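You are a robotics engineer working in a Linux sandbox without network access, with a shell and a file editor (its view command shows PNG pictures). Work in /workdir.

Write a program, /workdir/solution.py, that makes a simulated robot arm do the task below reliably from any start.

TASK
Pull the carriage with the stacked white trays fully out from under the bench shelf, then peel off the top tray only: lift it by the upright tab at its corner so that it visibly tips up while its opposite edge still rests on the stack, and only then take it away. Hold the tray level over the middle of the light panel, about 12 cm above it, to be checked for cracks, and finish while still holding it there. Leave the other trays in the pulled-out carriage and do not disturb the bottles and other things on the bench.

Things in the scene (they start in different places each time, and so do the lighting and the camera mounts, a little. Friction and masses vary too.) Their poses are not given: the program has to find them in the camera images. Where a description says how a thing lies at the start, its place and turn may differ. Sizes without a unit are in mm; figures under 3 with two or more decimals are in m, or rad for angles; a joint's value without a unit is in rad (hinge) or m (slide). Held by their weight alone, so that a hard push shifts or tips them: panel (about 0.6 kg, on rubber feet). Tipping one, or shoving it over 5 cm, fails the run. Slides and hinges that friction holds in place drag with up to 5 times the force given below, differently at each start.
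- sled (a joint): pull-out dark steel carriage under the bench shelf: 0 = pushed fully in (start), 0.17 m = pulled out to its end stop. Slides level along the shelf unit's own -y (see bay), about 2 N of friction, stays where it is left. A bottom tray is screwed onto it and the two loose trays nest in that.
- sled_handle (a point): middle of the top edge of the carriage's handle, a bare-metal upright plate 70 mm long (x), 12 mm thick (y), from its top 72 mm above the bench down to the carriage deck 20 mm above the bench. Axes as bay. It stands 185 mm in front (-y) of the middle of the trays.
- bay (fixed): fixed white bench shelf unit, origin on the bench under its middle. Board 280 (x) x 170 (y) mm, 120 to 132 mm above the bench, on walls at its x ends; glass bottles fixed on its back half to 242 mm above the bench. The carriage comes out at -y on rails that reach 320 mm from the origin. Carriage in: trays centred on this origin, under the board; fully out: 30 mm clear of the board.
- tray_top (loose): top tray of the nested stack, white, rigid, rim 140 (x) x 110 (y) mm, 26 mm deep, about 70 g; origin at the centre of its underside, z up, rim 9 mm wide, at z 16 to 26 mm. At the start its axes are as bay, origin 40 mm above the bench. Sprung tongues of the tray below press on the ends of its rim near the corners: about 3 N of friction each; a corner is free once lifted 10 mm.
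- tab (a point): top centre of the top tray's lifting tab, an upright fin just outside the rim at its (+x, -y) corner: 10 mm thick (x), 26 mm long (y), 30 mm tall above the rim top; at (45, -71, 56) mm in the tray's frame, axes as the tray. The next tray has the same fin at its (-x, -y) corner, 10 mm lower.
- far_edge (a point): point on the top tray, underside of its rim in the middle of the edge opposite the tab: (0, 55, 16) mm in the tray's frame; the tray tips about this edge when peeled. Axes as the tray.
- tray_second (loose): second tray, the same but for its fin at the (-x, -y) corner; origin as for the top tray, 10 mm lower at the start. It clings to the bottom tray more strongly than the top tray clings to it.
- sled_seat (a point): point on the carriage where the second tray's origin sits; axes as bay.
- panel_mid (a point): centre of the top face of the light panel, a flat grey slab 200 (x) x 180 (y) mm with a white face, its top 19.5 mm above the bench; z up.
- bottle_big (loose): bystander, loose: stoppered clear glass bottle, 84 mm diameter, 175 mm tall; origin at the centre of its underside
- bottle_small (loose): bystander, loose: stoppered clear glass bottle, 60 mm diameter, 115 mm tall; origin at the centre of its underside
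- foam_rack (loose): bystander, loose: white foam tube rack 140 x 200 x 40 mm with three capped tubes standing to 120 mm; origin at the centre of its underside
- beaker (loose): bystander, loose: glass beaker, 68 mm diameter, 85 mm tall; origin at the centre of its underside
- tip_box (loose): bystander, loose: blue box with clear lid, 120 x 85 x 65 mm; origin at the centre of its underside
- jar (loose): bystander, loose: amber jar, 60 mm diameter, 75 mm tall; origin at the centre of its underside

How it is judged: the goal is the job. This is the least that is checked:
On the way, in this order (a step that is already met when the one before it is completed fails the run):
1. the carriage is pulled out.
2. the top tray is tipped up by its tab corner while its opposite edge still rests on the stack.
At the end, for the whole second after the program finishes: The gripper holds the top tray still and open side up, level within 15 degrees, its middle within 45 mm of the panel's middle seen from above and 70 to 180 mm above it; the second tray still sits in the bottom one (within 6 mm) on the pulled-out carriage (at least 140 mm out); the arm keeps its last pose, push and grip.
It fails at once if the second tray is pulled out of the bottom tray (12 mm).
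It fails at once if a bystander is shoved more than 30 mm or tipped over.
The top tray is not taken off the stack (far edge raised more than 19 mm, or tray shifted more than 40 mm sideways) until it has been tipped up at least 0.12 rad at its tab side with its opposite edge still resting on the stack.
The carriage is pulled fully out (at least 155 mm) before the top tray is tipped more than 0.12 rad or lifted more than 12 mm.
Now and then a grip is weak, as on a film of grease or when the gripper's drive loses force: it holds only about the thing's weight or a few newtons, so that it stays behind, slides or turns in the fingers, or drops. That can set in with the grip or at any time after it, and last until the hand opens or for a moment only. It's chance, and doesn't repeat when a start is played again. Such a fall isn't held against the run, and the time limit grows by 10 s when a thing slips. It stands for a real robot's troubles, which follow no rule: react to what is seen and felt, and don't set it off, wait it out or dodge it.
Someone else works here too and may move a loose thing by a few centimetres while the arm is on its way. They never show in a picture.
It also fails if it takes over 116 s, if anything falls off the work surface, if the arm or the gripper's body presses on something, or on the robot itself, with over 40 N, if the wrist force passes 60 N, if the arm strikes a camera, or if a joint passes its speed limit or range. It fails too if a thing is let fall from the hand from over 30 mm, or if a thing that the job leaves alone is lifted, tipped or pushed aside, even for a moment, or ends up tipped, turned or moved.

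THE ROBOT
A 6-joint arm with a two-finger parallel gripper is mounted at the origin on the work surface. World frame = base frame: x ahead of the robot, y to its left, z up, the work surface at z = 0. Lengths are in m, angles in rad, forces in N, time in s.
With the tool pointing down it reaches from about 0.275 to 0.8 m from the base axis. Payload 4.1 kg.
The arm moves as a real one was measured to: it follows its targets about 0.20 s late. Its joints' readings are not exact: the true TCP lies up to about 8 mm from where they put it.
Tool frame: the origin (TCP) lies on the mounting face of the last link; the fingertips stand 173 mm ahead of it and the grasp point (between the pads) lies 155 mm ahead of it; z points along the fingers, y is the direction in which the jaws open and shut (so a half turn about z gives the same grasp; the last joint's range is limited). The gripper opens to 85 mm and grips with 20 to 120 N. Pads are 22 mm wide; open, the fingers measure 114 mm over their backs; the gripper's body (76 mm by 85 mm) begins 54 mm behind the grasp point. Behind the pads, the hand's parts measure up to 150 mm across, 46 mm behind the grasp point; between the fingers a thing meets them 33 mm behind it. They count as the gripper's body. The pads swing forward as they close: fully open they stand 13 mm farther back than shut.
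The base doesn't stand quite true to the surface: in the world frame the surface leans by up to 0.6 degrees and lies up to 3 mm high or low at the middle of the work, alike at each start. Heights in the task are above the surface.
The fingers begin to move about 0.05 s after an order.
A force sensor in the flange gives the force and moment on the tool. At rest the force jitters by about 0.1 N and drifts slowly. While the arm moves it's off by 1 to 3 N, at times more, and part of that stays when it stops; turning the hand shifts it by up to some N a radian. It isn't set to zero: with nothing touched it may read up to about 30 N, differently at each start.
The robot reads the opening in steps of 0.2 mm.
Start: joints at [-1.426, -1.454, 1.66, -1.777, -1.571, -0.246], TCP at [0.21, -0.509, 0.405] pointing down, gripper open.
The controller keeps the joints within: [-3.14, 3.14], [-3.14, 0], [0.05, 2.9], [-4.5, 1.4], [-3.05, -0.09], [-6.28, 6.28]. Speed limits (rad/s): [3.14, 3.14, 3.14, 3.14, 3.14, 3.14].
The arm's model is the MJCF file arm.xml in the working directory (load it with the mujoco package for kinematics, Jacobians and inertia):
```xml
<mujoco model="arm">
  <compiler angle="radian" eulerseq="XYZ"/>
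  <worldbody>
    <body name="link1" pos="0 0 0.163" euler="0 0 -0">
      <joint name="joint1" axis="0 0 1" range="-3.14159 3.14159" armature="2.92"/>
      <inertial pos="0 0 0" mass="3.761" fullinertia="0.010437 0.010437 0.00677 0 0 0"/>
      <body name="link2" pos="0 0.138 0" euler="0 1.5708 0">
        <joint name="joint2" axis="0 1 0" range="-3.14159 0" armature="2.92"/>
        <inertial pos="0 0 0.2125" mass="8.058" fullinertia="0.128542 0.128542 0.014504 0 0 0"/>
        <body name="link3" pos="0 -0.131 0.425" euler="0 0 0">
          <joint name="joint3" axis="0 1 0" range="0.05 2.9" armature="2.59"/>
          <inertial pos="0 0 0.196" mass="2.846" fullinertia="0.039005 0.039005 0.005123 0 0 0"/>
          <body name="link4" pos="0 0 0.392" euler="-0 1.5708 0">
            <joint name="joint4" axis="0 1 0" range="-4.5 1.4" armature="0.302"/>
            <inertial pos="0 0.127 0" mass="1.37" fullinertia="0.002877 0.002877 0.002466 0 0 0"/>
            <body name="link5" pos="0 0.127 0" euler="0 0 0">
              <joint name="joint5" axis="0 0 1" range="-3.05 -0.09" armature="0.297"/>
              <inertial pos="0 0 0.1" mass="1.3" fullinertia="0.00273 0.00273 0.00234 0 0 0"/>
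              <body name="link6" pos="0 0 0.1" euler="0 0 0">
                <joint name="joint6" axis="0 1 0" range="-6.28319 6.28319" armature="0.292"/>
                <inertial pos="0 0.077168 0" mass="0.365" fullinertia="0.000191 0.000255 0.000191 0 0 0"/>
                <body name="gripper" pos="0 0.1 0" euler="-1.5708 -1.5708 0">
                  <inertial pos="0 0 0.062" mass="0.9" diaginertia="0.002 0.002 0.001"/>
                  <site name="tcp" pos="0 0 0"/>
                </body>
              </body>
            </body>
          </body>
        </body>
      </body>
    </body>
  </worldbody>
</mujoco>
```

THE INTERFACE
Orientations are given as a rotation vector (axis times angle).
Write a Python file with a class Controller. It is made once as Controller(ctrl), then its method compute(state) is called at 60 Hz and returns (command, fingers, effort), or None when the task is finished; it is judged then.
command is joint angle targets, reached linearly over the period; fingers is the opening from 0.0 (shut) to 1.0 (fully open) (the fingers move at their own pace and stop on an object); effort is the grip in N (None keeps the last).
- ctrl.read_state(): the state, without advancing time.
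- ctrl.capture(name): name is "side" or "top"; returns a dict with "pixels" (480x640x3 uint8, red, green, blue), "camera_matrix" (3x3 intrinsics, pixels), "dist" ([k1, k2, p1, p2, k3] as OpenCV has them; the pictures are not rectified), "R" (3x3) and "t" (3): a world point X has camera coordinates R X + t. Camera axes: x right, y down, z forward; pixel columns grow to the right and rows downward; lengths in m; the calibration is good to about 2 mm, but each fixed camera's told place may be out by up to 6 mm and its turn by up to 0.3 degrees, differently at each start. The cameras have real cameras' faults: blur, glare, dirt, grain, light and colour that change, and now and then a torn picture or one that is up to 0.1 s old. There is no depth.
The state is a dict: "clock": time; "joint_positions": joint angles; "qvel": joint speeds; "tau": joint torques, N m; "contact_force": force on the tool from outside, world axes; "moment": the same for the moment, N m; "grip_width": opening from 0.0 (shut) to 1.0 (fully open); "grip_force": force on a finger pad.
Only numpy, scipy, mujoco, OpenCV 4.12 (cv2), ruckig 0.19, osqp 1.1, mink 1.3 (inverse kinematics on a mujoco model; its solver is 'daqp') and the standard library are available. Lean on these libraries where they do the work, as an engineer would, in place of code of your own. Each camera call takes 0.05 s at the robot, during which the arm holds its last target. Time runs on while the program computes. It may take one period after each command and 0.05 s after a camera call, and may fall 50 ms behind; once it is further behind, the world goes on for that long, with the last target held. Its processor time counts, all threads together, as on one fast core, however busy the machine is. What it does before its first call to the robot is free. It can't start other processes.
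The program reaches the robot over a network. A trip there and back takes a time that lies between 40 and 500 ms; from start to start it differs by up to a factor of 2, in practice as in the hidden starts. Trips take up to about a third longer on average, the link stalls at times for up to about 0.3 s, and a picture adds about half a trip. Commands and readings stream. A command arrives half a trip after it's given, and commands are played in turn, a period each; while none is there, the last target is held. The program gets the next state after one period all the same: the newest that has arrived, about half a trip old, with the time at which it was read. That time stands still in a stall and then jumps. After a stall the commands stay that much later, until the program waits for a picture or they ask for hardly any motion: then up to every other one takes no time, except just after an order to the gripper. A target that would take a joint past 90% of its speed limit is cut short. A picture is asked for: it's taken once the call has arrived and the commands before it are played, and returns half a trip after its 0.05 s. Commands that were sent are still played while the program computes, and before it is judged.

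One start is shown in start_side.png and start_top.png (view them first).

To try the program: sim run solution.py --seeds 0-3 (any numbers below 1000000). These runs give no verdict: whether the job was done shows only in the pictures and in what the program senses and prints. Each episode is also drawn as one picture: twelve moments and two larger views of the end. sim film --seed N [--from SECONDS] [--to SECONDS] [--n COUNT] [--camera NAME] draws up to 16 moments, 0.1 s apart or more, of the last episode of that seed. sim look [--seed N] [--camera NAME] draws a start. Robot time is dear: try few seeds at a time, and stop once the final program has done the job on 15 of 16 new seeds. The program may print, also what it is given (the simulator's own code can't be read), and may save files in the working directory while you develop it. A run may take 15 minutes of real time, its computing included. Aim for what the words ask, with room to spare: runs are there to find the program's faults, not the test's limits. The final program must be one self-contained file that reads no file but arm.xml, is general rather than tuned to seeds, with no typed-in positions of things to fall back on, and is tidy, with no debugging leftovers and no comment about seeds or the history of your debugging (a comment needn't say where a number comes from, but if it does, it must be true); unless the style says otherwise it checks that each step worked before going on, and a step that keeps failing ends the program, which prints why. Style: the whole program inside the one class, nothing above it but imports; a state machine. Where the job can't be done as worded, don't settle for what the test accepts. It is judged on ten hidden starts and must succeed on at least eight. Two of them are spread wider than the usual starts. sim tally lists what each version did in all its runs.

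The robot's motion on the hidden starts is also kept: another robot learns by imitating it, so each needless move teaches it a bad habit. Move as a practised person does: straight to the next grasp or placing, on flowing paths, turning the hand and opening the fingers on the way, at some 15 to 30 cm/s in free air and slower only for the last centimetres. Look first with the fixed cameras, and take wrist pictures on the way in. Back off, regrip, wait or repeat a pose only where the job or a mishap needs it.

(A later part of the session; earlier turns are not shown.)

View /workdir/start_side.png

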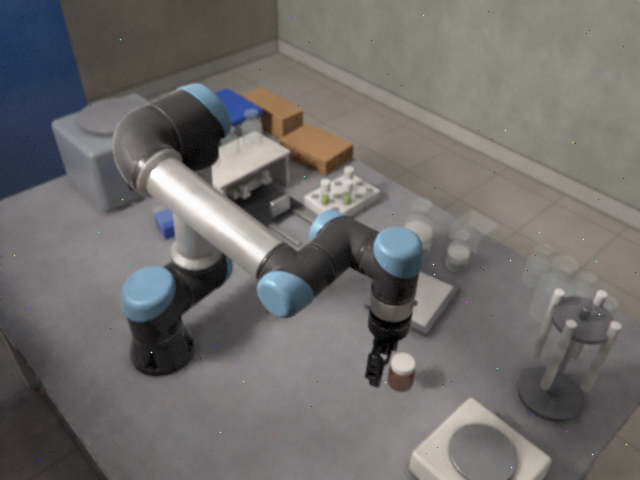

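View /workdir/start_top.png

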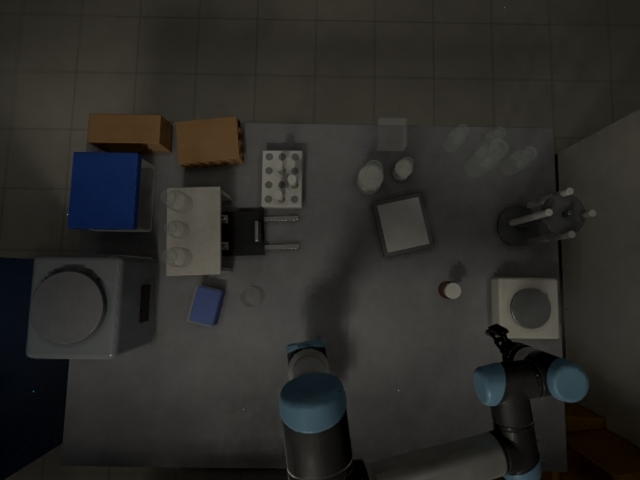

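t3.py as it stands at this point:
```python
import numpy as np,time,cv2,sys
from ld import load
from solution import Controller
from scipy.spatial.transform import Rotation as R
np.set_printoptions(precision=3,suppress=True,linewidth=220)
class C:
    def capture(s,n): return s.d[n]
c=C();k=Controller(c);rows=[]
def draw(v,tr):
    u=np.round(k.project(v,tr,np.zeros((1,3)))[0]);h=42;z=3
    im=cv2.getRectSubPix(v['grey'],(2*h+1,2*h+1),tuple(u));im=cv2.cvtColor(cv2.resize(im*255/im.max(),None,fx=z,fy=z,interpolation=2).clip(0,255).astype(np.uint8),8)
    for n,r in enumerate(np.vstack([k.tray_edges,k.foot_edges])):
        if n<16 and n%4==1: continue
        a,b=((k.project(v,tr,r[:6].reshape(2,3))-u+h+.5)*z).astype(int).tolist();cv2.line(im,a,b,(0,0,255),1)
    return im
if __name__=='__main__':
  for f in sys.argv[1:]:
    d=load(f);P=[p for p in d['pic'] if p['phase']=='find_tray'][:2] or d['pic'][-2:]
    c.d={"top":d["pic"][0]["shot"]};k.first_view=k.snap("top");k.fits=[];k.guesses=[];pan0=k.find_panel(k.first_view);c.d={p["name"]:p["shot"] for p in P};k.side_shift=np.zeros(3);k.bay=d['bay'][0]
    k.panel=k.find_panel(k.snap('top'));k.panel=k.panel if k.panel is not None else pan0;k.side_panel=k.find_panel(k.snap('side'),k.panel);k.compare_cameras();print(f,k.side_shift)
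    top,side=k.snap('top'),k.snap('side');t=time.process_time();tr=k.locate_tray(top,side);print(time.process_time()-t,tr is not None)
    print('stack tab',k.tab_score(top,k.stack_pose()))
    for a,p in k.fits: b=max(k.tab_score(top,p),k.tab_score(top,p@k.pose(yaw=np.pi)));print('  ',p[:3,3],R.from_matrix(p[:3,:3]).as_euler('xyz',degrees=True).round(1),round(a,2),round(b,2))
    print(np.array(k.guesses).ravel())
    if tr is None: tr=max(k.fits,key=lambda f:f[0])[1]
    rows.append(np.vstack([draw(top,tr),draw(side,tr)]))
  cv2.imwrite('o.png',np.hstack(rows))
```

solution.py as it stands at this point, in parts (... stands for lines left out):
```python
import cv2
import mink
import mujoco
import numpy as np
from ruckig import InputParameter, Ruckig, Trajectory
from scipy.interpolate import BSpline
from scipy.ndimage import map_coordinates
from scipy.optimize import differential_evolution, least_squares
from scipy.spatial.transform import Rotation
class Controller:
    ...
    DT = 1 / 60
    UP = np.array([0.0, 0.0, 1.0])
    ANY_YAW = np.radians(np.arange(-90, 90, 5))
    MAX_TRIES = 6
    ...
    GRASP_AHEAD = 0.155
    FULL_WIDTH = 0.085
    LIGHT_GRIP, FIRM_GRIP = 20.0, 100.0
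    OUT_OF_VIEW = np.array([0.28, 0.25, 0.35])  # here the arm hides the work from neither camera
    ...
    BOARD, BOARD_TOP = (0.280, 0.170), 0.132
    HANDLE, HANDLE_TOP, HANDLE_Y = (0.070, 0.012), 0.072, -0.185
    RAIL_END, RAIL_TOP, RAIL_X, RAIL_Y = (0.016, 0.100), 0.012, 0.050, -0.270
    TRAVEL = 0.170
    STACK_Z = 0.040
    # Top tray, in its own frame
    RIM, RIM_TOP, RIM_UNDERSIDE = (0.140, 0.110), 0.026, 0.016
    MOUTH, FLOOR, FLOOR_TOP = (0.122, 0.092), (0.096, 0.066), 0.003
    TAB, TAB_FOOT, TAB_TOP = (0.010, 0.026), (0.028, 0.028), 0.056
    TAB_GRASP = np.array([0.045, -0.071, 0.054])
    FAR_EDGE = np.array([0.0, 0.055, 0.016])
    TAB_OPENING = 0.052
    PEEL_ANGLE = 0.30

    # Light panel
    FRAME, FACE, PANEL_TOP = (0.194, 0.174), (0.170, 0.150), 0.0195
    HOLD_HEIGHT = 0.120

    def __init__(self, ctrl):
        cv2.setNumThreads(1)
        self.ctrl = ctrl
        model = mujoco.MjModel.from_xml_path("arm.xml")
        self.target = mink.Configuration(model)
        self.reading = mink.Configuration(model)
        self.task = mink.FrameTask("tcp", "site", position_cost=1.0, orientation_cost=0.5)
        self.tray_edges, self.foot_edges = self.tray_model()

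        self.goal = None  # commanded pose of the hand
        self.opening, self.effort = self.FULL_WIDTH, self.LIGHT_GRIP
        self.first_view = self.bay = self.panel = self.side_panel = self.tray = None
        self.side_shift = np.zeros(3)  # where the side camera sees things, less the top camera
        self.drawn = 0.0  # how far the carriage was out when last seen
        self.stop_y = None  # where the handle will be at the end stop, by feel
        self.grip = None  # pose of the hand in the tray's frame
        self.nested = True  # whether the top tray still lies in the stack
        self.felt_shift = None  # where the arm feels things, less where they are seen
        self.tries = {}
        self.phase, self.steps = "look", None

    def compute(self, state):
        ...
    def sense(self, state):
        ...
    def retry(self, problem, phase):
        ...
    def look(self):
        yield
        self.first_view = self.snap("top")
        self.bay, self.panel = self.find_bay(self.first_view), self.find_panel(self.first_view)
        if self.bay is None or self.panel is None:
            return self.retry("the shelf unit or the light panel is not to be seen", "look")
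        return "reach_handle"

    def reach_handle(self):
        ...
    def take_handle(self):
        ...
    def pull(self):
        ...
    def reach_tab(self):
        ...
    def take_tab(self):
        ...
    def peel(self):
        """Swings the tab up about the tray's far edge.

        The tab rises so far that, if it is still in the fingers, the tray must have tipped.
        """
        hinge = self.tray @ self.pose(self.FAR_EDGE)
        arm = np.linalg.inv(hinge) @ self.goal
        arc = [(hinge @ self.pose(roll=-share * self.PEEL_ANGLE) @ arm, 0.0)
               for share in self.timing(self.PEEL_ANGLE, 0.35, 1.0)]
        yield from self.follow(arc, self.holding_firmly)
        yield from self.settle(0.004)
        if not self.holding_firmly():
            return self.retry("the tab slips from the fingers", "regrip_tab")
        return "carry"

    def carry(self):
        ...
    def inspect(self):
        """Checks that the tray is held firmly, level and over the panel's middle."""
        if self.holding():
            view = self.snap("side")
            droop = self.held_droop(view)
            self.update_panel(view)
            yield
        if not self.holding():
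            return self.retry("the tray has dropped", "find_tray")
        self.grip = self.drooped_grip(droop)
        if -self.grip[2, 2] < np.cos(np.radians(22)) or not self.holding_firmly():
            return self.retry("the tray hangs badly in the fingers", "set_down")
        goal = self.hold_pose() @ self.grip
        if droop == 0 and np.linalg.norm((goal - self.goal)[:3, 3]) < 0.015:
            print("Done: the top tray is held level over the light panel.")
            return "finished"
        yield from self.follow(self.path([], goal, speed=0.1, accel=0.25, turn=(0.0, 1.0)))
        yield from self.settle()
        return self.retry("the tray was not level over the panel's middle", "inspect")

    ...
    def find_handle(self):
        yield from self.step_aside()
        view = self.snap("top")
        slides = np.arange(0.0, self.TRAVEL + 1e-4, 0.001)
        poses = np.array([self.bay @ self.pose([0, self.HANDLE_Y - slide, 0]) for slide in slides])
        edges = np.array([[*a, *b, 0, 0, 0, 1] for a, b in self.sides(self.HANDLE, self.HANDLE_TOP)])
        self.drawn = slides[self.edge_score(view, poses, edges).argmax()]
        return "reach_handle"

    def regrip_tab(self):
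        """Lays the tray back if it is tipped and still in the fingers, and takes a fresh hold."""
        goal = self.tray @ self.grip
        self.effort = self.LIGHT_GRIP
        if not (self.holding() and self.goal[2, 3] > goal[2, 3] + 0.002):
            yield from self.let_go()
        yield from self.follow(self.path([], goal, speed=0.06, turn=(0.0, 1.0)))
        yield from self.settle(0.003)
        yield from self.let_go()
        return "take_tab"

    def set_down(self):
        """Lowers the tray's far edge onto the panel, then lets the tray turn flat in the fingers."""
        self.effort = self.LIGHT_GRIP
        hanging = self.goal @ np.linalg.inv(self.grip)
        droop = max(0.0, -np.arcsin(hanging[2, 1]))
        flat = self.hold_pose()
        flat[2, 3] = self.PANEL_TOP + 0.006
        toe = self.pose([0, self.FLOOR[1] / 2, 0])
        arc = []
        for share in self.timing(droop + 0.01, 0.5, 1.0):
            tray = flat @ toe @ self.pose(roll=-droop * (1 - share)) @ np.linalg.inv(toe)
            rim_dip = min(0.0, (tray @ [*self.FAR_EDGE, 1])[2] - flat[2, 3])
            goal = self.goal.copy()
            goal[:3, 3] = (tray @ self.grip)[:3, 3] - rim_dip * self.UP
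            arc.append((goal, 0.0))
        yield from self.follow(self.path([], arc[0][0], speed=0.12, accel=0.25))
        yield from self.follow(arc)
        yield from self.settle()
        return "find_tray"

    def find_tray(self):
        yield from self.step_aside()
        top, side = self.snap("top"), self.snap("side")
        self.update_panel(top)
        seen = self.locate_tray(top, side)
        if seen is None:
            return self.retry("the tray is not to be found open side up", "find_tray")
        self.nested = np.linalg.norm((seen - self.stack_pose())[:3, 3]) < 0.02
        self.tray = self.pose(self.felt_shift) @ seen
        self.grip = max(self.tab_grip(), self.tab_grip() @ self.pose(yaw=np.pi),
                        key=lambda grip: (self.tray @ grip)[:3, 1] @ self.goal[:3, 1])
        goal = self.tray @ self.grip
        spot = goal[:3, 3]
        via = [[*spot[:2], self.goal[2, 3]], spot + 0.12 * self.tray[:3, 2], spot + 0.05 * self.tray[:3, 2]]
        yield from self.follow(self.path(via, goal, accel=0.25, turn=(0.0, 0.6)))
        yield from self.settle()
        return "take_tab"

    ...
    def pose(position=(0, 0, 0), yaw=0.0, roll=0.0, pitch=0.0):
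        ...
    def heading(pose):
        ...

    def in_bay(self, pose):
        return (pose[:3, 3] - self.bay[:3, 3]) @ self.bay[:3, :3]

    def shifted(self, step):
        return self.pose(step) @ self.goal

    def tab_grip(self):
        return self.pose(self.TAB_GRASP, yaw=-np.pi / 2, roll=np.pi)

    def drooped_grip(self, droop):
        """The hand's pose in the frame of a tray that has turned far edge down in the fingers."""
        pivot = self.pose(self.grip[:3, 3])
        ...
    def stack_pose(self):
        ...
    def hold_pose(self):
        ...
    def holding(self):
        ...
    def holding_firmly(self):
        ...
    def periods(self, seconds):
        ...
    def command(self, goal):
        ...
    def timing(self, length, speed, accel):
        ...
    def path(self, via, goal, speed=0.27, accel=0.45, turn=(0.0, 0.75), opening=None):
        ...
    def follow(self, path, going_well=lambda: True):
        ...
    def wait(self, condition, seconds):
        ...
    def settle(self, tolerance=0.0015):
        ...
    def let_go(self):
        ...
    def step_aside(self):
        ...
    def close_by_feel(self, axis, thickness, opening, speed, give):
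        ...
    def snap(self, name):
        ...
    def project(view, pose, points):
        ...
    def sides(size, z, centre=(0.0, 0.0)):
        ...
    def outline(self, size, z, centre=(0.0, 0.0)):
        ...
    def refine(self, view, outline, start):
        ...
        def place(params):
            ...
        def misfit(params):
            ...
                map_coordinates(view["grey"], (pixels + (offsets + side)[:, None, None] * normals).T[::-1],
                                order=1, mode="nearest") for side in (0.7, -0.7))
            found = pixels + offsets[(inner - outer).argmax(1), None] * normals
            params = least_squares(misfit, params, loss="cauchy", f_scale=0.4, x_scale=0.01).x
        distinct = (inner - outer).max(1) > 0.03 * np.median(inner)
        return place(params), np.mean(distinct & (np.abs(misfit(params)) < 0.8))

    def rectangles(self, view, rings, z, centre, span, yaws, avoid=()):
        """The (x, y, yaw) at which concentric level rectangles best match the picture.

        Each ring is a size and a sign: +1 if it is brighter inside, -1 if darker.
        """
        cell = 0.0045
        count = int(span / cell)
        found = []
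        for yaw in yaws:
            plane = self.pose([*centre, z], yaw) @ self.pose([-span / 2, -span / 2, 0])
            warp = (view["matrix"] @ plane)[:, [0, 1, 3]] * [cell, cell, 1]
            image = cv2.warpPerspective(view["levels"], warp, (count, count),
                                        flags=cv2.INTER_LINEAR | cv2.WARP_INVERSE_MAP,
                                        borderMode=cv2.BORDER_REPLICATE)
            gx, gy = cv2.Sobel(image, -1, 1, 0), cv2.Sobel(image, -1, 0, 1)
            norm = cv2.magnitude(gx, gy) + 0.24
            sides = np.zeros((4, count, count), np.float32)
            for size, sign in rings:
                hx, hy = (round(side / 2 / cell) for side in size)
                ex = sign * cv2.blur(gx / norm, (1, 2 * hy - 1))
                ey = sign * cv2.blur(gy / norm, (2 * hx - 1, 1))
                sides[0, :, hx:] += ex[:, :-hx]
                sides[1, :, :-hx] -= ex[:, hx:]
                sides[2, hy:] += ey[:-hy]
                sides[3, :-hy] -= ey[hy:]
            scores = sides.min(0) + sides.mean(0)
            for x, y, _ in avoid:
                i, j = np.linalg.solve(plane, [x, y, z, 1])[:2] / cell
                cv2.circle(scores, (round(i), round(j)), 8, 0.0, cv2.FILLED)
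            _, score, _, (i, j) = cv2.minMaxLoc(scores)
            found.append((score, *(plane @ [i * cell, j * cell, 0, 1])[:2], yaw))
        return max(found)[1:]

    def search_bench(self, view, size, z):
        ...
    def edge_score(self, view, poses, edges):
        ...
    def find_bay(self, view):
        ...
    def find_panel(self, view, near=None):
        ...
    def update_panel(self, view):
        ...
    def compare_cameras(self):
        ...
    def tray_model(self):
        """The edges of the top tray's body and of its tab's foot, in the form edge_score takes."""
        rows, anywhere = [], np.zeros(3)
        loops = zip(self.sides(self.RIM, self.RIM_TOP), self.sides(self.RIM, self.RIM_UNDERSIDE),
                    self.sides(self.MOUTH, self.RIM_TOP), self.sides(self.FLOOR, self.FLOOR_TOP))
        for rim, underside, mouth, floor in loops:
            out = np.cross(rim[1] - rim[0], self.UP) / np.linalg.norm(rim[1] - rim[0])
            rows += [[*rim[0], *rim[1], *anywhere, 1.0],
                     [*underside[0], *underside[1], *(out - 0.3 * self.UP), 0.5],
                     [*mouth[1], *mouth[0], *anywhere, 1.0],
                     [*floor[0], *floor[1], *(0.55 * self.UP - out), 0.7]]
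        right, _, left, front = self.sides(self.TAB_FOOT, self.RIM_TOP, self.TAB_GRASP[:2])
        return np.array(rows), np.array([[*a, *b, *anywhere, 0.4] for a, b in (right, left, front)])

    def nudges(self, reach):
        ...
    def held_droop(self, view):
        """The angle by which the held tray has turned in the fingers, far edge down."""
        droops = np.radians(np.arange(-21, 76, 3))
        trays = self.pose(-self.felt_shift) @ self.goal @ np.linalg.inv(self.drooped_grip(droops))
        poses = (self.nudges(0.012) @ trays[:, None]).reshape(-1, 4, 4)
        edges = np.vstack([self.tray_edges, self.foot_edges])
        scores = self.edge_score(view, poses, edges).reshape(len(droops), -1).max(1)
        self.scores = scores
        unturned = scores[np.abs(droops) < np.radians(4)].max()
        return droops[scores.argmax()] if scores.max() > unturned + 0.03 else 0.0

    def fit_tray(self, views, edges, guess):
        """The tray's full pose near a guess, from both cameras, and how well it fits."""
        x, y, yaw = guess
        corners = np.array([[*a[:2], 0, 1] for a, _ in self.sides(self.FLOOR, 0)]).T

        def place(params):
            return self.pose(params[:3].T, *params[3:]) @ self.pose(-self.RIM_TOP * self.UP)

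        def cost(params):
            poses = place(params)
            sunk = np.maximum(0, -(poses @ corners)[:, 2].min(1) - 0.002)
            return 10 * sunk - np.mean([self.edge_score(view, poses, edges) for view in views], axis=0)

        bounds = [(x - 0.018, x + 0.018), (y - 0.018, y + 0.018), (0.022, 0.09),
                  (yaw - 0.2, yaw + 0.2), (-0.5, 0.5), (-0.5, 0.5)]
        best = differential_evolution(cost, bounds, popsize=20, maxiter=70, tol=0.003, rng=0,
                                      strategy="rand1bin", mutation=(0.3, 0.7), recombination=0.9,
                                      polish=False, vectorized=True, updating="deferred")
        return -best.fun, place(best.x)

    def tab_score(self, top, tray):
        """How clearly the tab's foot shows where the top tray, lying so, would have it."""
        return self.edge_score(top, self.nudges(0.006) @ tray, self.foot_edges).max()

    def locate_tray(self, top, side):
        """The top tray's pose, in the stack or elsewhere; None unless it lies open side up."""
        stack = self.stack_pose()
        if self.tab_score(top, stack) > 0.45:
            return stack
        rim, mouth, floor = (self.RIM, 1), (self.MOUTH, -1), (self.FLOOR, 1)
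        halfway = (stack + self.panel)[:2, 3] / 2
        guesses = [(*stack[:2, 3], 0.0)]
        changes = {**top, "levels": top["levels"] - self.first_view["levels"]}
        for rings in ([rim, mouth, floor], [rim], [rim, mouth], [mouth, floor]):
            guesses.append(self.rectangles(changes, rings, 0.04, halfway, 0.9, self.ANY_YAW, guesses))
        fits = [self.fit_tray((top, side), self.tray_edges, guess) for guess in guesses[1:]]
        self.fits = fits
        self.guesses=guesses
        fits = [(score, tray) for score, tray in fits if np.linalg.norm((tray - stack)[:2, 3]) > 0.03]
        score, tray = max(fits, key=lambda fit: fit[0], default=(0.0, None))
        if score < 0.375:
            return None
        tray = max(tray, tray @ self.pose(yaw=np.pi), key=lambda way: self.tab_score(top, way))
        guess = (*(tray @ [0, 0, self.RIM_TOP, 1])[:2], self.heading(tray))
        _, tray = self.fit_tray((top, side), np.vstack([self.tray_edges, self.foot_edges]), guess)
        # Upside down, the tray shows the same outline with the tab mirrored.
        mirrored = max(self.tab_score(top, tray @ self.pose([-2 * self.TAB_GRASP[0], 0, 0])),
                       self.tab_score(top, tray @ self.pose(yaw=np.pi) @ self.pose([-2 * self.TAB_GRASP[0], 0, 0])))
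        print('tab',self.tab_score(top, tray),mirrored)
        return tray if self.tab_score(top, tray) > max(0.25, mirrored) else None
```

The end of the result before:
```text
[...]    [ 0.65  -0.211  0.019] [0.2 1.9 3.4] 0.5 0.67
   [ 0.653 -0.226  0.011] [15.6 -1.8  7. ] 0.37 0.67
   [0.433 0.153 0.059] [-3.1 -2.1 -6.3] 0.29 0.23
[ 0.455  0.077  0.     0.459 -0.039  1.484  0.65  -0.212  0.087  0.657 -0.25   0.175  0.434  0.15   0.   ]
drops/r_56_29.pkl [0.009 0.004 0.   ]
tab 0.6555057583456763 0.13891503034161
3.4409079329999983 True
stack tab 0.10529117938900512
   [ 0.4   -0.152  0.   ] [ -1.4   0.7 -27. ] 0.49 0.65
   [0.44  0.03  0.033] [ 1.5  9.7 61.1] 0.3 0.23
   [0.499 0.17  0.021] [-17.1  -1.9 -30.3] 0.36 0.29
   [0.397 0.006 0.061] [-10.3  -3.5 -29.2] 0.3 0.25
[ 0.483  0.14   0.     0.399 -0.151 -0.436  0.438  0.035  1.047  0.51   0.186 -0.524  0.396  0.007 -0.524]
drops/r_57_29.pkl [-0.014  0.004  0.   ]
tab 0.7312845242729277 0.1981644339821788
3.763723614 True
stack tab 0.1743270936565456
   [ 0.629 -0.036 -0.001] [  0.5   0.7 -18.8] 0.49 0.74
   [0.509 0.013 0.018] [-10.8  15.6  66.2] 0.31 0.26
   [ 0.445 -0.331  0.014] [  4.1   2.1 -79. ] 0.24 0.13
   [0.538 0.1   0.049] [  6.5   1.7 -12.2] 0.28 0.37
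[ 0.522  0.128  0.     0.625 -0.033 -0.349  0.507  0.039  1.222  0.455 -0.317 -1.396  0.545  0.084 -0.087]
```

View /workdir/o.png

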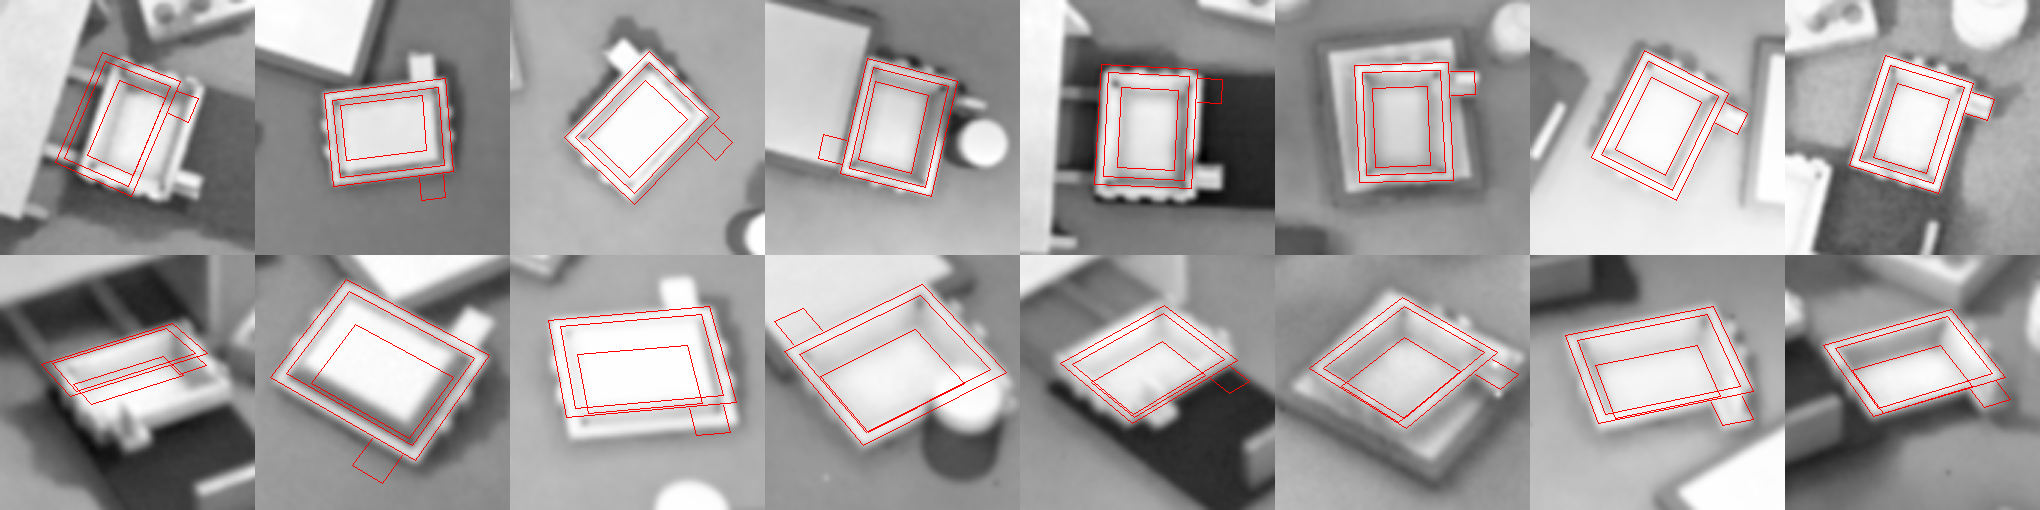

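```bash
cd /workdir; cat > t6.py <<'E'
from t3 import *
truth={'61_23':(.565,-.245),'53_21':(.409,-.389),'54_33':(.516,-.406),'46_25':(.65,-.211),'56_29':(.4,-.152),'57_29':(.629,-.036)}
def maps(view,rings,centre,dil,wmin,cell=.0045,span=.9):
    n=int(span/cell);out=[]
    for yaw in k.ANY_YAW:
        plane=k.pose([*centre,.04],yaw)@k.pose([-span/2,-span/2,0]);warp=(view['matrix']@plane)[:,[0,1,3]]*[cell,cell,1]
        im=cv2.warpPerspective(view['levels'],warp,(n,n),flags=cv2.INTER_LINEAR|cv2.WARP_INVERSE_MAP,borderMode=1)
        gx,gy=cv2.Sobel(im,-1,1,0),cv2.Sobel(im,-1,0,1);nm=cv2.magnitude(gx,gy)+.24;S=np.zeros((4,n,n),np.float32)
        D=lambda a,h:cv2.dilate(a,np.ones((1,dil) if h else (dil,1)))
        for size,sg in rings:
            hx,hy=(round(s/2/cell) for s in size);ex=sg*cv2.blur(gx/nm,(1,2*hy-1));ey=sg*cv2.blur(gy/nm,(2*hx-1,1))
            S[0,:,hx:]+=D(ex,1)[:,:-hx];S[1,:,:-hx]+=D(-ex,1)[:,hx:];S[2,hy:]+=D(ey,0)[:-hy];S[3,:-hy]+=D(-ey,0)[hy:]
        s=wmin*S.min(0)+S.mean(0);j,i=np.nonzero((s==cv2.dilate(s,np.ones((9,9))))&(s>.5*s.max()))
        P=plane@np.array([i*cell,j*cell,0*i,1+0*i]);out+=list(zip(s[j,i],P[0],P[1],[yaw]*len(i)))
    return sorted(out,reverse=True)
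R3=[(k.RIM,1),(k.MOUTH,-1),(k.FLOOR,1)]
V={}
for f,t in truth.items():
    d=load(f'drops/r_{f}.pkl');P=[p for p in d['pic'] if p['name']=='top'];c.d={'top':P[-1]['shot']};v=k.snap('top');k.bay=d['bay'][0]
    c.d={'top':P[0]['shot']};v0=k.snap('top');V[f]=(v,k.stack_pose(),k.find_panel(v0))
for name,rings in (('3',R3),('rim',R3[:1]),('rm',R3[:2]),('mf',R3[1:]),('rf',R3[::2])):
  for dil in (1,3):
    for wmin in (0,1):
        r=[]
        for f,t in truth.items():
            v,st,pn=V[f];got=[st[:2,3]];rank=99
            for s,x,y,yaw in maps(v,rings,(st+pn)[:2,3]/2,dil,wmin):
                if min(np.hypot(*(np.array(got)-[x,y]).T))>.035:
                    got.append([x,y])
                    if np.hypot(x-t[0],y-t[1])<.025: rank=len(got)-1;break
                if len(got)>30: break
            r.append(rank)
            if f=='61_23' and rank<99: e=(round(x,3),round(y,3),round(yaw,2))
        print(name,dil,wmin,r,np.array(e) if r[0]<99 else '')
E
python t6.py
```

```text
3 1 0 [99, 1, 2, 1, 1, 1] 
3 1 1 [99, 1, 1, 1, 1, 1] 
3 3 0 [99, 1, 1, 1, 1, 1] 
3 3 1 [99, 1, 1, 1, 1, 1] 
rim 1 0 [26, 1, 3, 2, 1, 1] [ 0.555 -0.265  0.7  ]
rim 1 1 [99, 1, 3, 1, 1, 1] 
rim 3 0 [25, 1, 1, 3, 1, 1] [ 0.557 -0.26   0.61 ]
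rim 3 1 [99, 1, 1, 1, 1, 1] 
rm 1 0 [8, 1, 4, 1, 1, 1] [ 0.559 -0.263  0.61 ]
rm 1 1 [99, 1, 16, 1, 1, 1] 
rm 3 0 [16, 1, 3, 1, 1, 1] [ 0.586 -0.256 -1.48 ]
rm 3 1 [28, 1, 4, 1, 1, 1] [ 0.581 -0.259 -1.57 ]
mf 1 0 [99, 11, 4, 13, 7, 2] 
mf 1 1 [21, 16, 3, 99, 15, 3] [ 0.552 -0.231  1.4  ]
mf 3 0 [99, 1, 2, 1, 4, 2] 
mf 3 1 [99, 1, 1, 1, 3, 4] 
rf 1 0 [99, 1, 2, 1, 1, 1] 
rf 1 1 [99, 1, 3, 1, 1, 1] 
rf 3 0 [99, 1, 1, 1, 1, 1] 
rf 3 1 [99, 1, 1, 1, 1, 1]
```

```bash
cd /workdir; cat > t7.py <<'E'
from t3 import *
d=load('drops/r_61_23.pkl');P=d['pic']
c.d={'top':P[0]['shot']};v0=k.snap('top');k.side_shift=np.array([.0099,.0021,0])
c.d={p['name']:p['shot'] for p in P[-2:]};top,side=k.snap('top'),k.snap('side');T=[]
for g in [(.558,-.26,.65),(.55,-.25,.8),(.57,-.27,.5)]:
    s,p=k.fit_tray((top,side),k.tray_edges,g);print(s,p[:3,3],R.from_matrix(p[:3,:3]).as_euler('xyz',degrees=True),k.tab_score(top,p),k.tab_score(top,p@k.pose(yaw=np.pi)))
    T.append(np.vstack([draw(top,p),draw(side,p)]))
df=top['levels']-v0['levels'];df=np.clip((df-np.median(df))*200+128,0,255).astype(np.uint8)[100:355,260:515]
T.append(cv2.cvtColor(cv2.resize(df,None,fx=2,fy=2),8))
cv2.imwrite('o.png',cv2.resize(np.hstack(T),None,fx=1.4,fy=1.4))
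E
python t7.py
```

View /workdir/o.png

```text
0.36601307703818786 [ 0.532 -0.273  0.028] [ 5.665 28.537 34.701] 0.25812000548251035 0.1798720108488078
0.3647182541890741 [ 0.533 -0.272  0.027] [ 5.949 28.568 34.835] 0.23251005854309587 0.18017165387883274
0.3237029603004766 [ 0.541 -0.269  0.023] [ 4.074 28.637 33.222] 0.2622969070481369 0.15106378052977062
```

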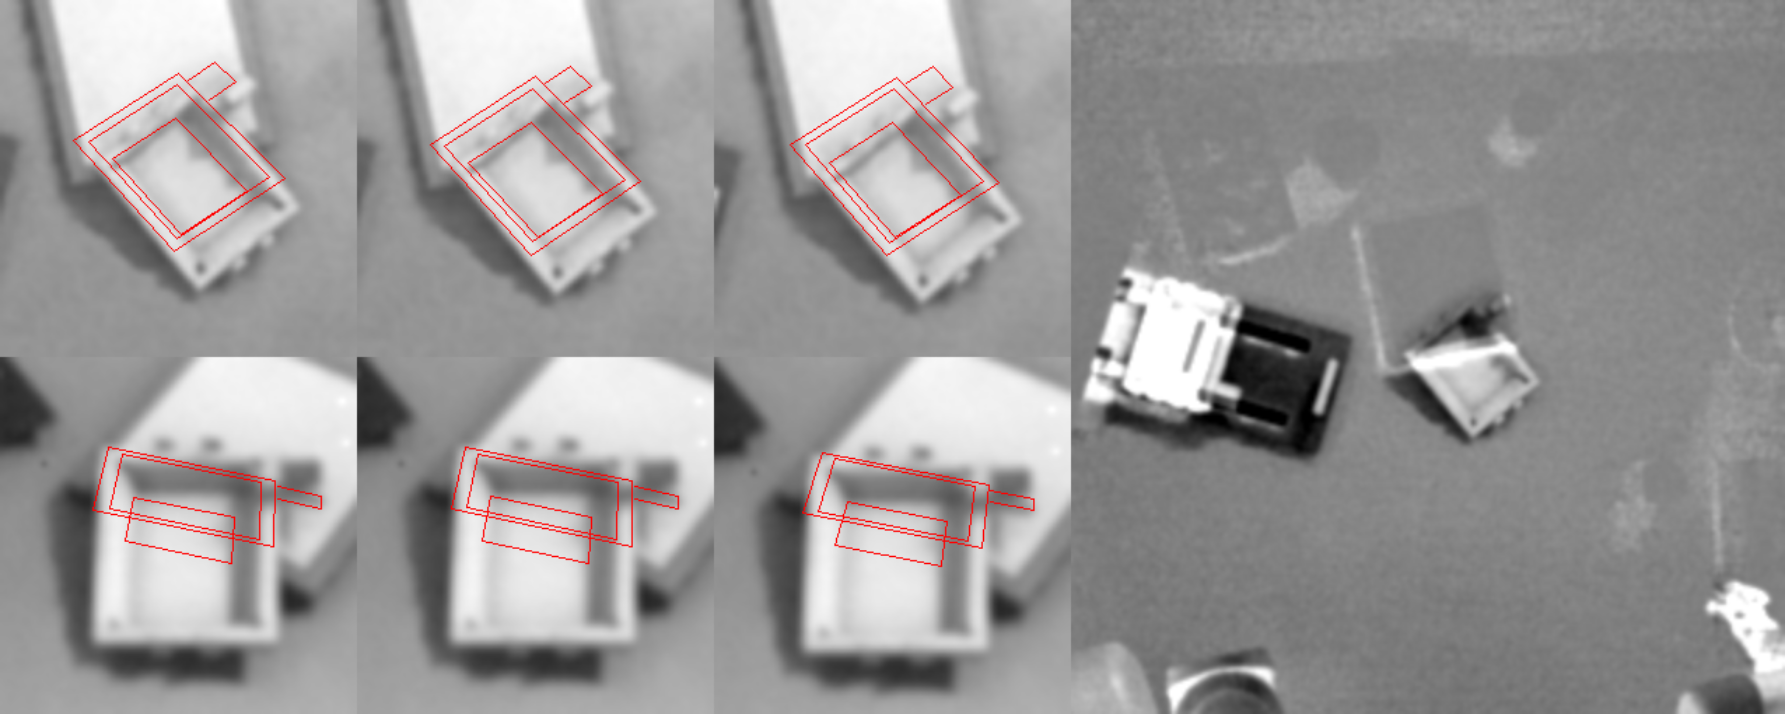

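```bash
cd /workdir; sed -i "s/'61_23':(.565,-.245)/'61_23':(.522,-.283)/" t6.py; python t6.py; sed -i 's/\[(.558,-.26,.65),(.55,-.25,.8),(.57,-.27,.5)\]/[(.522,-.283,.65),(.515,-.29,.7),(.53,-.28,.6)]/' t7.py; python t7.py
```

```text
3 1 0 [2, 1, 2, 1, 1, 1] [ 0.507 -0.299  0.61 ]
3 1 1 [99, 1, 1, 1, 1, 1] 
3 3 0 [1, 1, 1, 1, 1, 1] [ 0.526 -0.287  0.61 ]
3 3 1 [1, 1, 1, 1, 1, 1] [ 0.525 -0.284  0.7  ]
rim 1 0 [12, 1, 3, 2, 1, 1] [ 0.523 -0.303 -0.87 ]
rim 1 1 [99, 1, 3, 1, 1, 1] 
rim 3 0 [13, 1, 1, 3, 1, 1] [ 0.526 -0.303 -0.96 ]
rim 3 1 [29, 1, 1, 1, 1, 1] [ 0.52  -0.306 -0.87 ]
rm 1 0 [1, 1, 4, 1, 1, 1] [ 0.53  -0.284  0.61 ]
rm 1 1 [10, 1, 16, 1, 1, 1] [ 0.533 -0.281  0.61 ]
rm 3 0 [3, 1, 3, 1, 1, 1] [ 0.526 -0.287  0.61 ]
rm 3 1 [4, 1, 4, 1, 1, 1] [ 0.526 -0.287  0.61 ]
mf 1 0 [7, 11, 4, 13, 7, 2] [ 0.507 -0.299  0.61 ]
mf 1 1 [11, 16, 3, 99, 15, 3] [ 0.517 -0.268 -0.44 ]
mf 3 0 [2, 1, 2, 1, 4, 2] [ 0.515 -0.294  0.61 ]
mf 3 1 [1, 1, 1, 1, 3, 4] [ 0.515 -0.294  0.61 ]
rf 1 0 [6, 1, 2, 1, 1, 1] [ 0.507 -0.299  0.61 ]
rf 1 1 [9, 1, 3, 1, 1, 1] [ 0.507 -0.299  0.61 ]
rf 3 0 [4, 1, 1, 1, 1, 1] [ 0.528 -0.281  0.7  ]
rf 3 1 [99, 1, 1, 1, 1, 1] 
0.4433895229444176 [ 0.528 -0.283  0.012] [ -4.183 -12.526  40.041] 0.4605438610905748 0.15604851769679798
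0.44282397848395105 [ 0.528 -0.283  0.012] [ -4.024 -12.805  39.899] 0.4547170805354901 0.15625320692126218
0.4433641745780749 [ 0.528 -0.283  0.012] [ -4.114 -12.744  39.769] 0.45464176954253666 0.1569657349983764
```

```bash
cd /workdir; python - <<'E'
s=open('solution.py').read()
def rep(a,b):
    global s
    assert s.count(a)==1,a
    s=s.replace(a,b)
rep("""        self.first_view = self.snap("top")
        self.bay, self.panel = self.find_bay(self.first_view), self.find_panel(self.first_view)
""","""        view = self.snap("top")
        self.bay, self.panel = self.find_bay(view), self.find_panel(view)
""")
rep("self.first_view = self.bay","self.bay")
rep("yaws, avoid=()):","yaws, slack=0, avoid=()):")
rep("""-1 if darker.
""","""-1 if darker. Each side
        may be slack cells out of place. Spots near those in avoid are passed over.
""")
rep("""        found = []
        for yaw""","""        spread = np.ones((1, 2 * slack + 1))
        found = []
        for yaw""")
rep("""                sides[0, :, hx:] += ex[:, :-hx]
                sides[1, :, :-hx] -= ex[:, hx:]
                sides[2, hy:] += ey[:-hy]
                sides[3, :-hy] -= ey[hy:]
""","""                sides[0, :, hx:] += cv2.dilate(ex, spread)[:, :-hx]
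                sides[1, :, :-hx] += cv2.dilate(-ex, spread)[:, hx:]
                sides[2, hy:] += cv2.dilate(ey, spread.T)[:-hy]
                sides[3, :-hy] += cv2.dilate(-ey, spread.T)[hy:]
""")
rep("(-0.5, 0.5), (-0.5, 0.5)","(-0.4, 0.4), (-0.4, 0.4)")
rep("""        return np.array(rows), np.array([[*a, *b, *anywhere, 0.4] for a, b in (right, left, front)])
""","""        fin = self.sides(self.TAB, self.TAB_TOP, self.TAB_GRASP[:2])[::2]
        tab = [[*a, *b, *anywhere, 0.4] for a, b in (right, left, front)]
        return np.array(rows), np.array(tab + [[*a, *b, *anywhere, 0.2] for a, b in fin])
""")
s=s.replace("foot_edges","tab_edges").replace("body and of its tab's foot,","body and of its tab,").replace("How clearly the tab's foot shows","How clearly the tab shows")
i=s.index("    def locate_tray")
s=s[:i]+'''    def locate_tray(self, top, side):
        """The top tray's pose, in the stack or elsewhere; None unless it lies open side up."""
        stack = self.stack_pose()
        if self.tab_score(top, stack) > 0.4:
            return stack
        rings = [(self.RIM, 1), (self.MOUTH, -1), (self.FLOOR, 1)]
        halfway = (stack + self.panel)[:2, 3] / 2
        guesses = [(*stack[:2, 3], 0.0)]
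        for _ in range(3):
            guesses.append(self.rectangles(top, rings, 0.04, halfway, 0.9, self.ANY_YAW, 1, guesses))
        fits = [self.fit_tray((top, side), self.tray_edges, guess) for guess in guesses[1:]]
        self.fits = fits
        fits = [(score, tray) for score, tray in fits if np.linalg.norm((tray - stack)[:2, 3]) > 0.03]
        score, tray = max(fits, key=lambda fit: fit[0], default=(0.0, None))
        if score < 0.375:
            return None
        # The outline is the same either way round, and upside down, where the tab is mirrored.
        ways = tray @ self.pose(yaw=np.array([0, np.pi]))
        mirrored = ways @ self.pose([-2 * self.TAB_GRASP[0], 0, 0])
        tabs = [self.tab_score(top, way) for way in (*ways, *mirrored)]
        print('tabs',np.round(tabs,2))
        if max(tabs[:2]) < max(0.25, max(tabs[2:]) - 0.1):
            return None
        tray = ways[np.argmax(tabs[:2])]
        guess = (*(tray @ [0, 0, self.RIM_TOP, 1])[:2], self.heading(tray))
        return self.fit_tray((top, side), np.vstack([self.tray_edges, self.tab_edges]), guess)[1]
'''
i=s.index("    def regrip_tab");j=s.index("    def set_down")
s=s[:i]+'''    def regrip_tab(self):
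        """Takes a fresh hold; a tray tipped up in the fingers is first laid back on its tongues."""
        resting = self.tipped(self.tray, self.REST_ANGLE)
        if self.holding() and self.goal[2, 3] > (resting @ self.grip)[2, 3]:
            self.tray = self.tipped(self.tray, self.REST_ANGLE - 0.04)
            yield from self.follow(self.path([], resting @ self.grip, speed=0.06, turn=(0.0, 1.0)))
            yield from self.settle(0.003)
        yield from self.let_go()
        yield from self.follow(self.path([], self.tray @ self.grip, speed=0.08, turn=(0.0, 1.0)))
        yield from self.settle(0.003)
        return "take_tab"

'''+s[j:]
rep("""        hinge = self.tray @ self.pose(self.FAR_EDGE)
        arm = np.linalg.inv(hinge) @ self.goal
        arc = [(hinge @ self.pose(roll=-share * self.PEEL_ANGLE) @ arm, 0.0)
""","""        arc = [(self.tipped(self.tray, share * self.PEEL_ANGLE) @ self.grip, 0.0)
""")
rep("    def tab_grip(self):","""    def tipped(self, tray, angle):
        \"\"\"A tray's pose with its tab side raised by angle about its far edge.\"\"\"
        return tray @ self.pose(self.FAR_EDGE, roll=-angle) @ self.pose(-self.FAR_EDGE)

    def tab_grip(self):""")
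rep("    PEEL_ANGLE = 0.30\n","    PEEL_ANGLE = 0.30\n    REST_ANGLE = 0.14  # a freed tray, lowered further, soon bears on the tongues below\n")
i=s.index("    def set_down");j=s.index("    def find_tray")
s=s[:i]+'''    def set_down(self):
        """Lowers the tray's far edge onto the panel, then lets it turn flat in slack fingers."""
        droop = max(0.0, -np.arcsin((self.goal @ np.linalg.inv(self.grip))[2, 1]))
        flat = self.hold_pose()
        flat[2, 3] = self.PANEL_TOP + 0.008
        underside = np.array([[0, self.FLOOR[1] / 2 + 0.005, 0, 1], [*self.FAR_EDGE, 1]]).T
        arc = []
        for share in self.timing(droop + 0.01, 0.7, 2.0):
            tray = self.tipped(flat, droop * (1 - share))
            tray[2, 3] += flat[2, 3] - (tray @ underside)[2].min()
            arc.append((self.shifted((tray @ self.grip - self.goal)[:3, 3]), self.TAB[0] - 0.0003))
        yield from self.follow(self.path([], arc[0][0], speed=0.12, accel=0.25))
        yield from self.settle(0.004)
        yield from self.follow(arc)
        yield from self.settle(0.004)
        return "find_tray"

'''+s[j:]
rep("np.radians(22)","np.radians(25)")
open('solution.py','w').write(s)
s=open('t3.py').read()
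s=s.replace("foot_edges","tab_edges").replace("if tr is None: tr=max(k.fits,key=lambda f:f[0])[1]","if tr is None: tr=max(k.fits,key=lambda f:f[0])[1]").replace("print(np.array(k.guesses).ravel())","pass")
open('t3.py','w').write(s)
E
python t3.py drops/r_{61_23,54_23,53_32,53_21,54_33,46_25,56_29,57_29,53_38,56_31,44_38}.pkl | grep -v '^   '
```

View /workdir/o.png

```text
drops/r_61_23.pkl [0. 0. 0.]
tabs [0.4  0.14 0.14 0.13]
3.889770712 True
stack tab 0.10034865804474889
drops/r_54_23.pkl [ 0.002 -0.015  0.   ]
tabs [0.12 0.27 0.1  0.65]
3.0623708179999998 False
stack tab 0.1272610806327711
drops/r_53_32.pkl [-0.002  0.004  0.   ]
tabs [0.12 0.08 0.06 0.62]
3.205614135000001 False
stack tab 0.07126884320435088
drops/r_53_21.pkl [0.    0.002 0.   ]
tabs [0.44 0.27 0.29 0.07]
4.151884991999999 True
stack tab 0.09554455285537666
drops/r_54_33.pkl [-0.003 -0.004  0.   ]
tabs [0.49 0.26 0.23 0.26]
3.680309189999999 True
stack tab 0.1424939451417999
drops/r_46_25.pkl [-0.006  0.006  0.   ]
tabs [0.64 0.13 0.29 0.26]
4.186897822999999 True
stack tab 0.1398064138609339
drops/r_56_29.pkl [0.009 0.004 0.   ]
tabs [0.57 0.19 0.07 0.13]
4.350184448999997 True
stack tab 0.0846203636102122
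drops/r_57_29.pkl [-0.014  0.004  0.   ]
tabs [0.7  0.23 0.16 0.21]
3.8288652479999996 True
stack tab 0.14463234093240152
drops/r_53_38.pkl [-0.007 -0.003  0.   ]
0.0020984789999971554 True
stack tab 0.5744791666208581
drops/r_56_31.pkl [-0.015 -0.012  0.   ]
0.0021324199999952498 True
stack tab 0.624943498078639
drops/r_44_38.pkl [-0.001  0.003  0.   ]
0.00250292599999824 True
stack tab 0.6344964967452271
```

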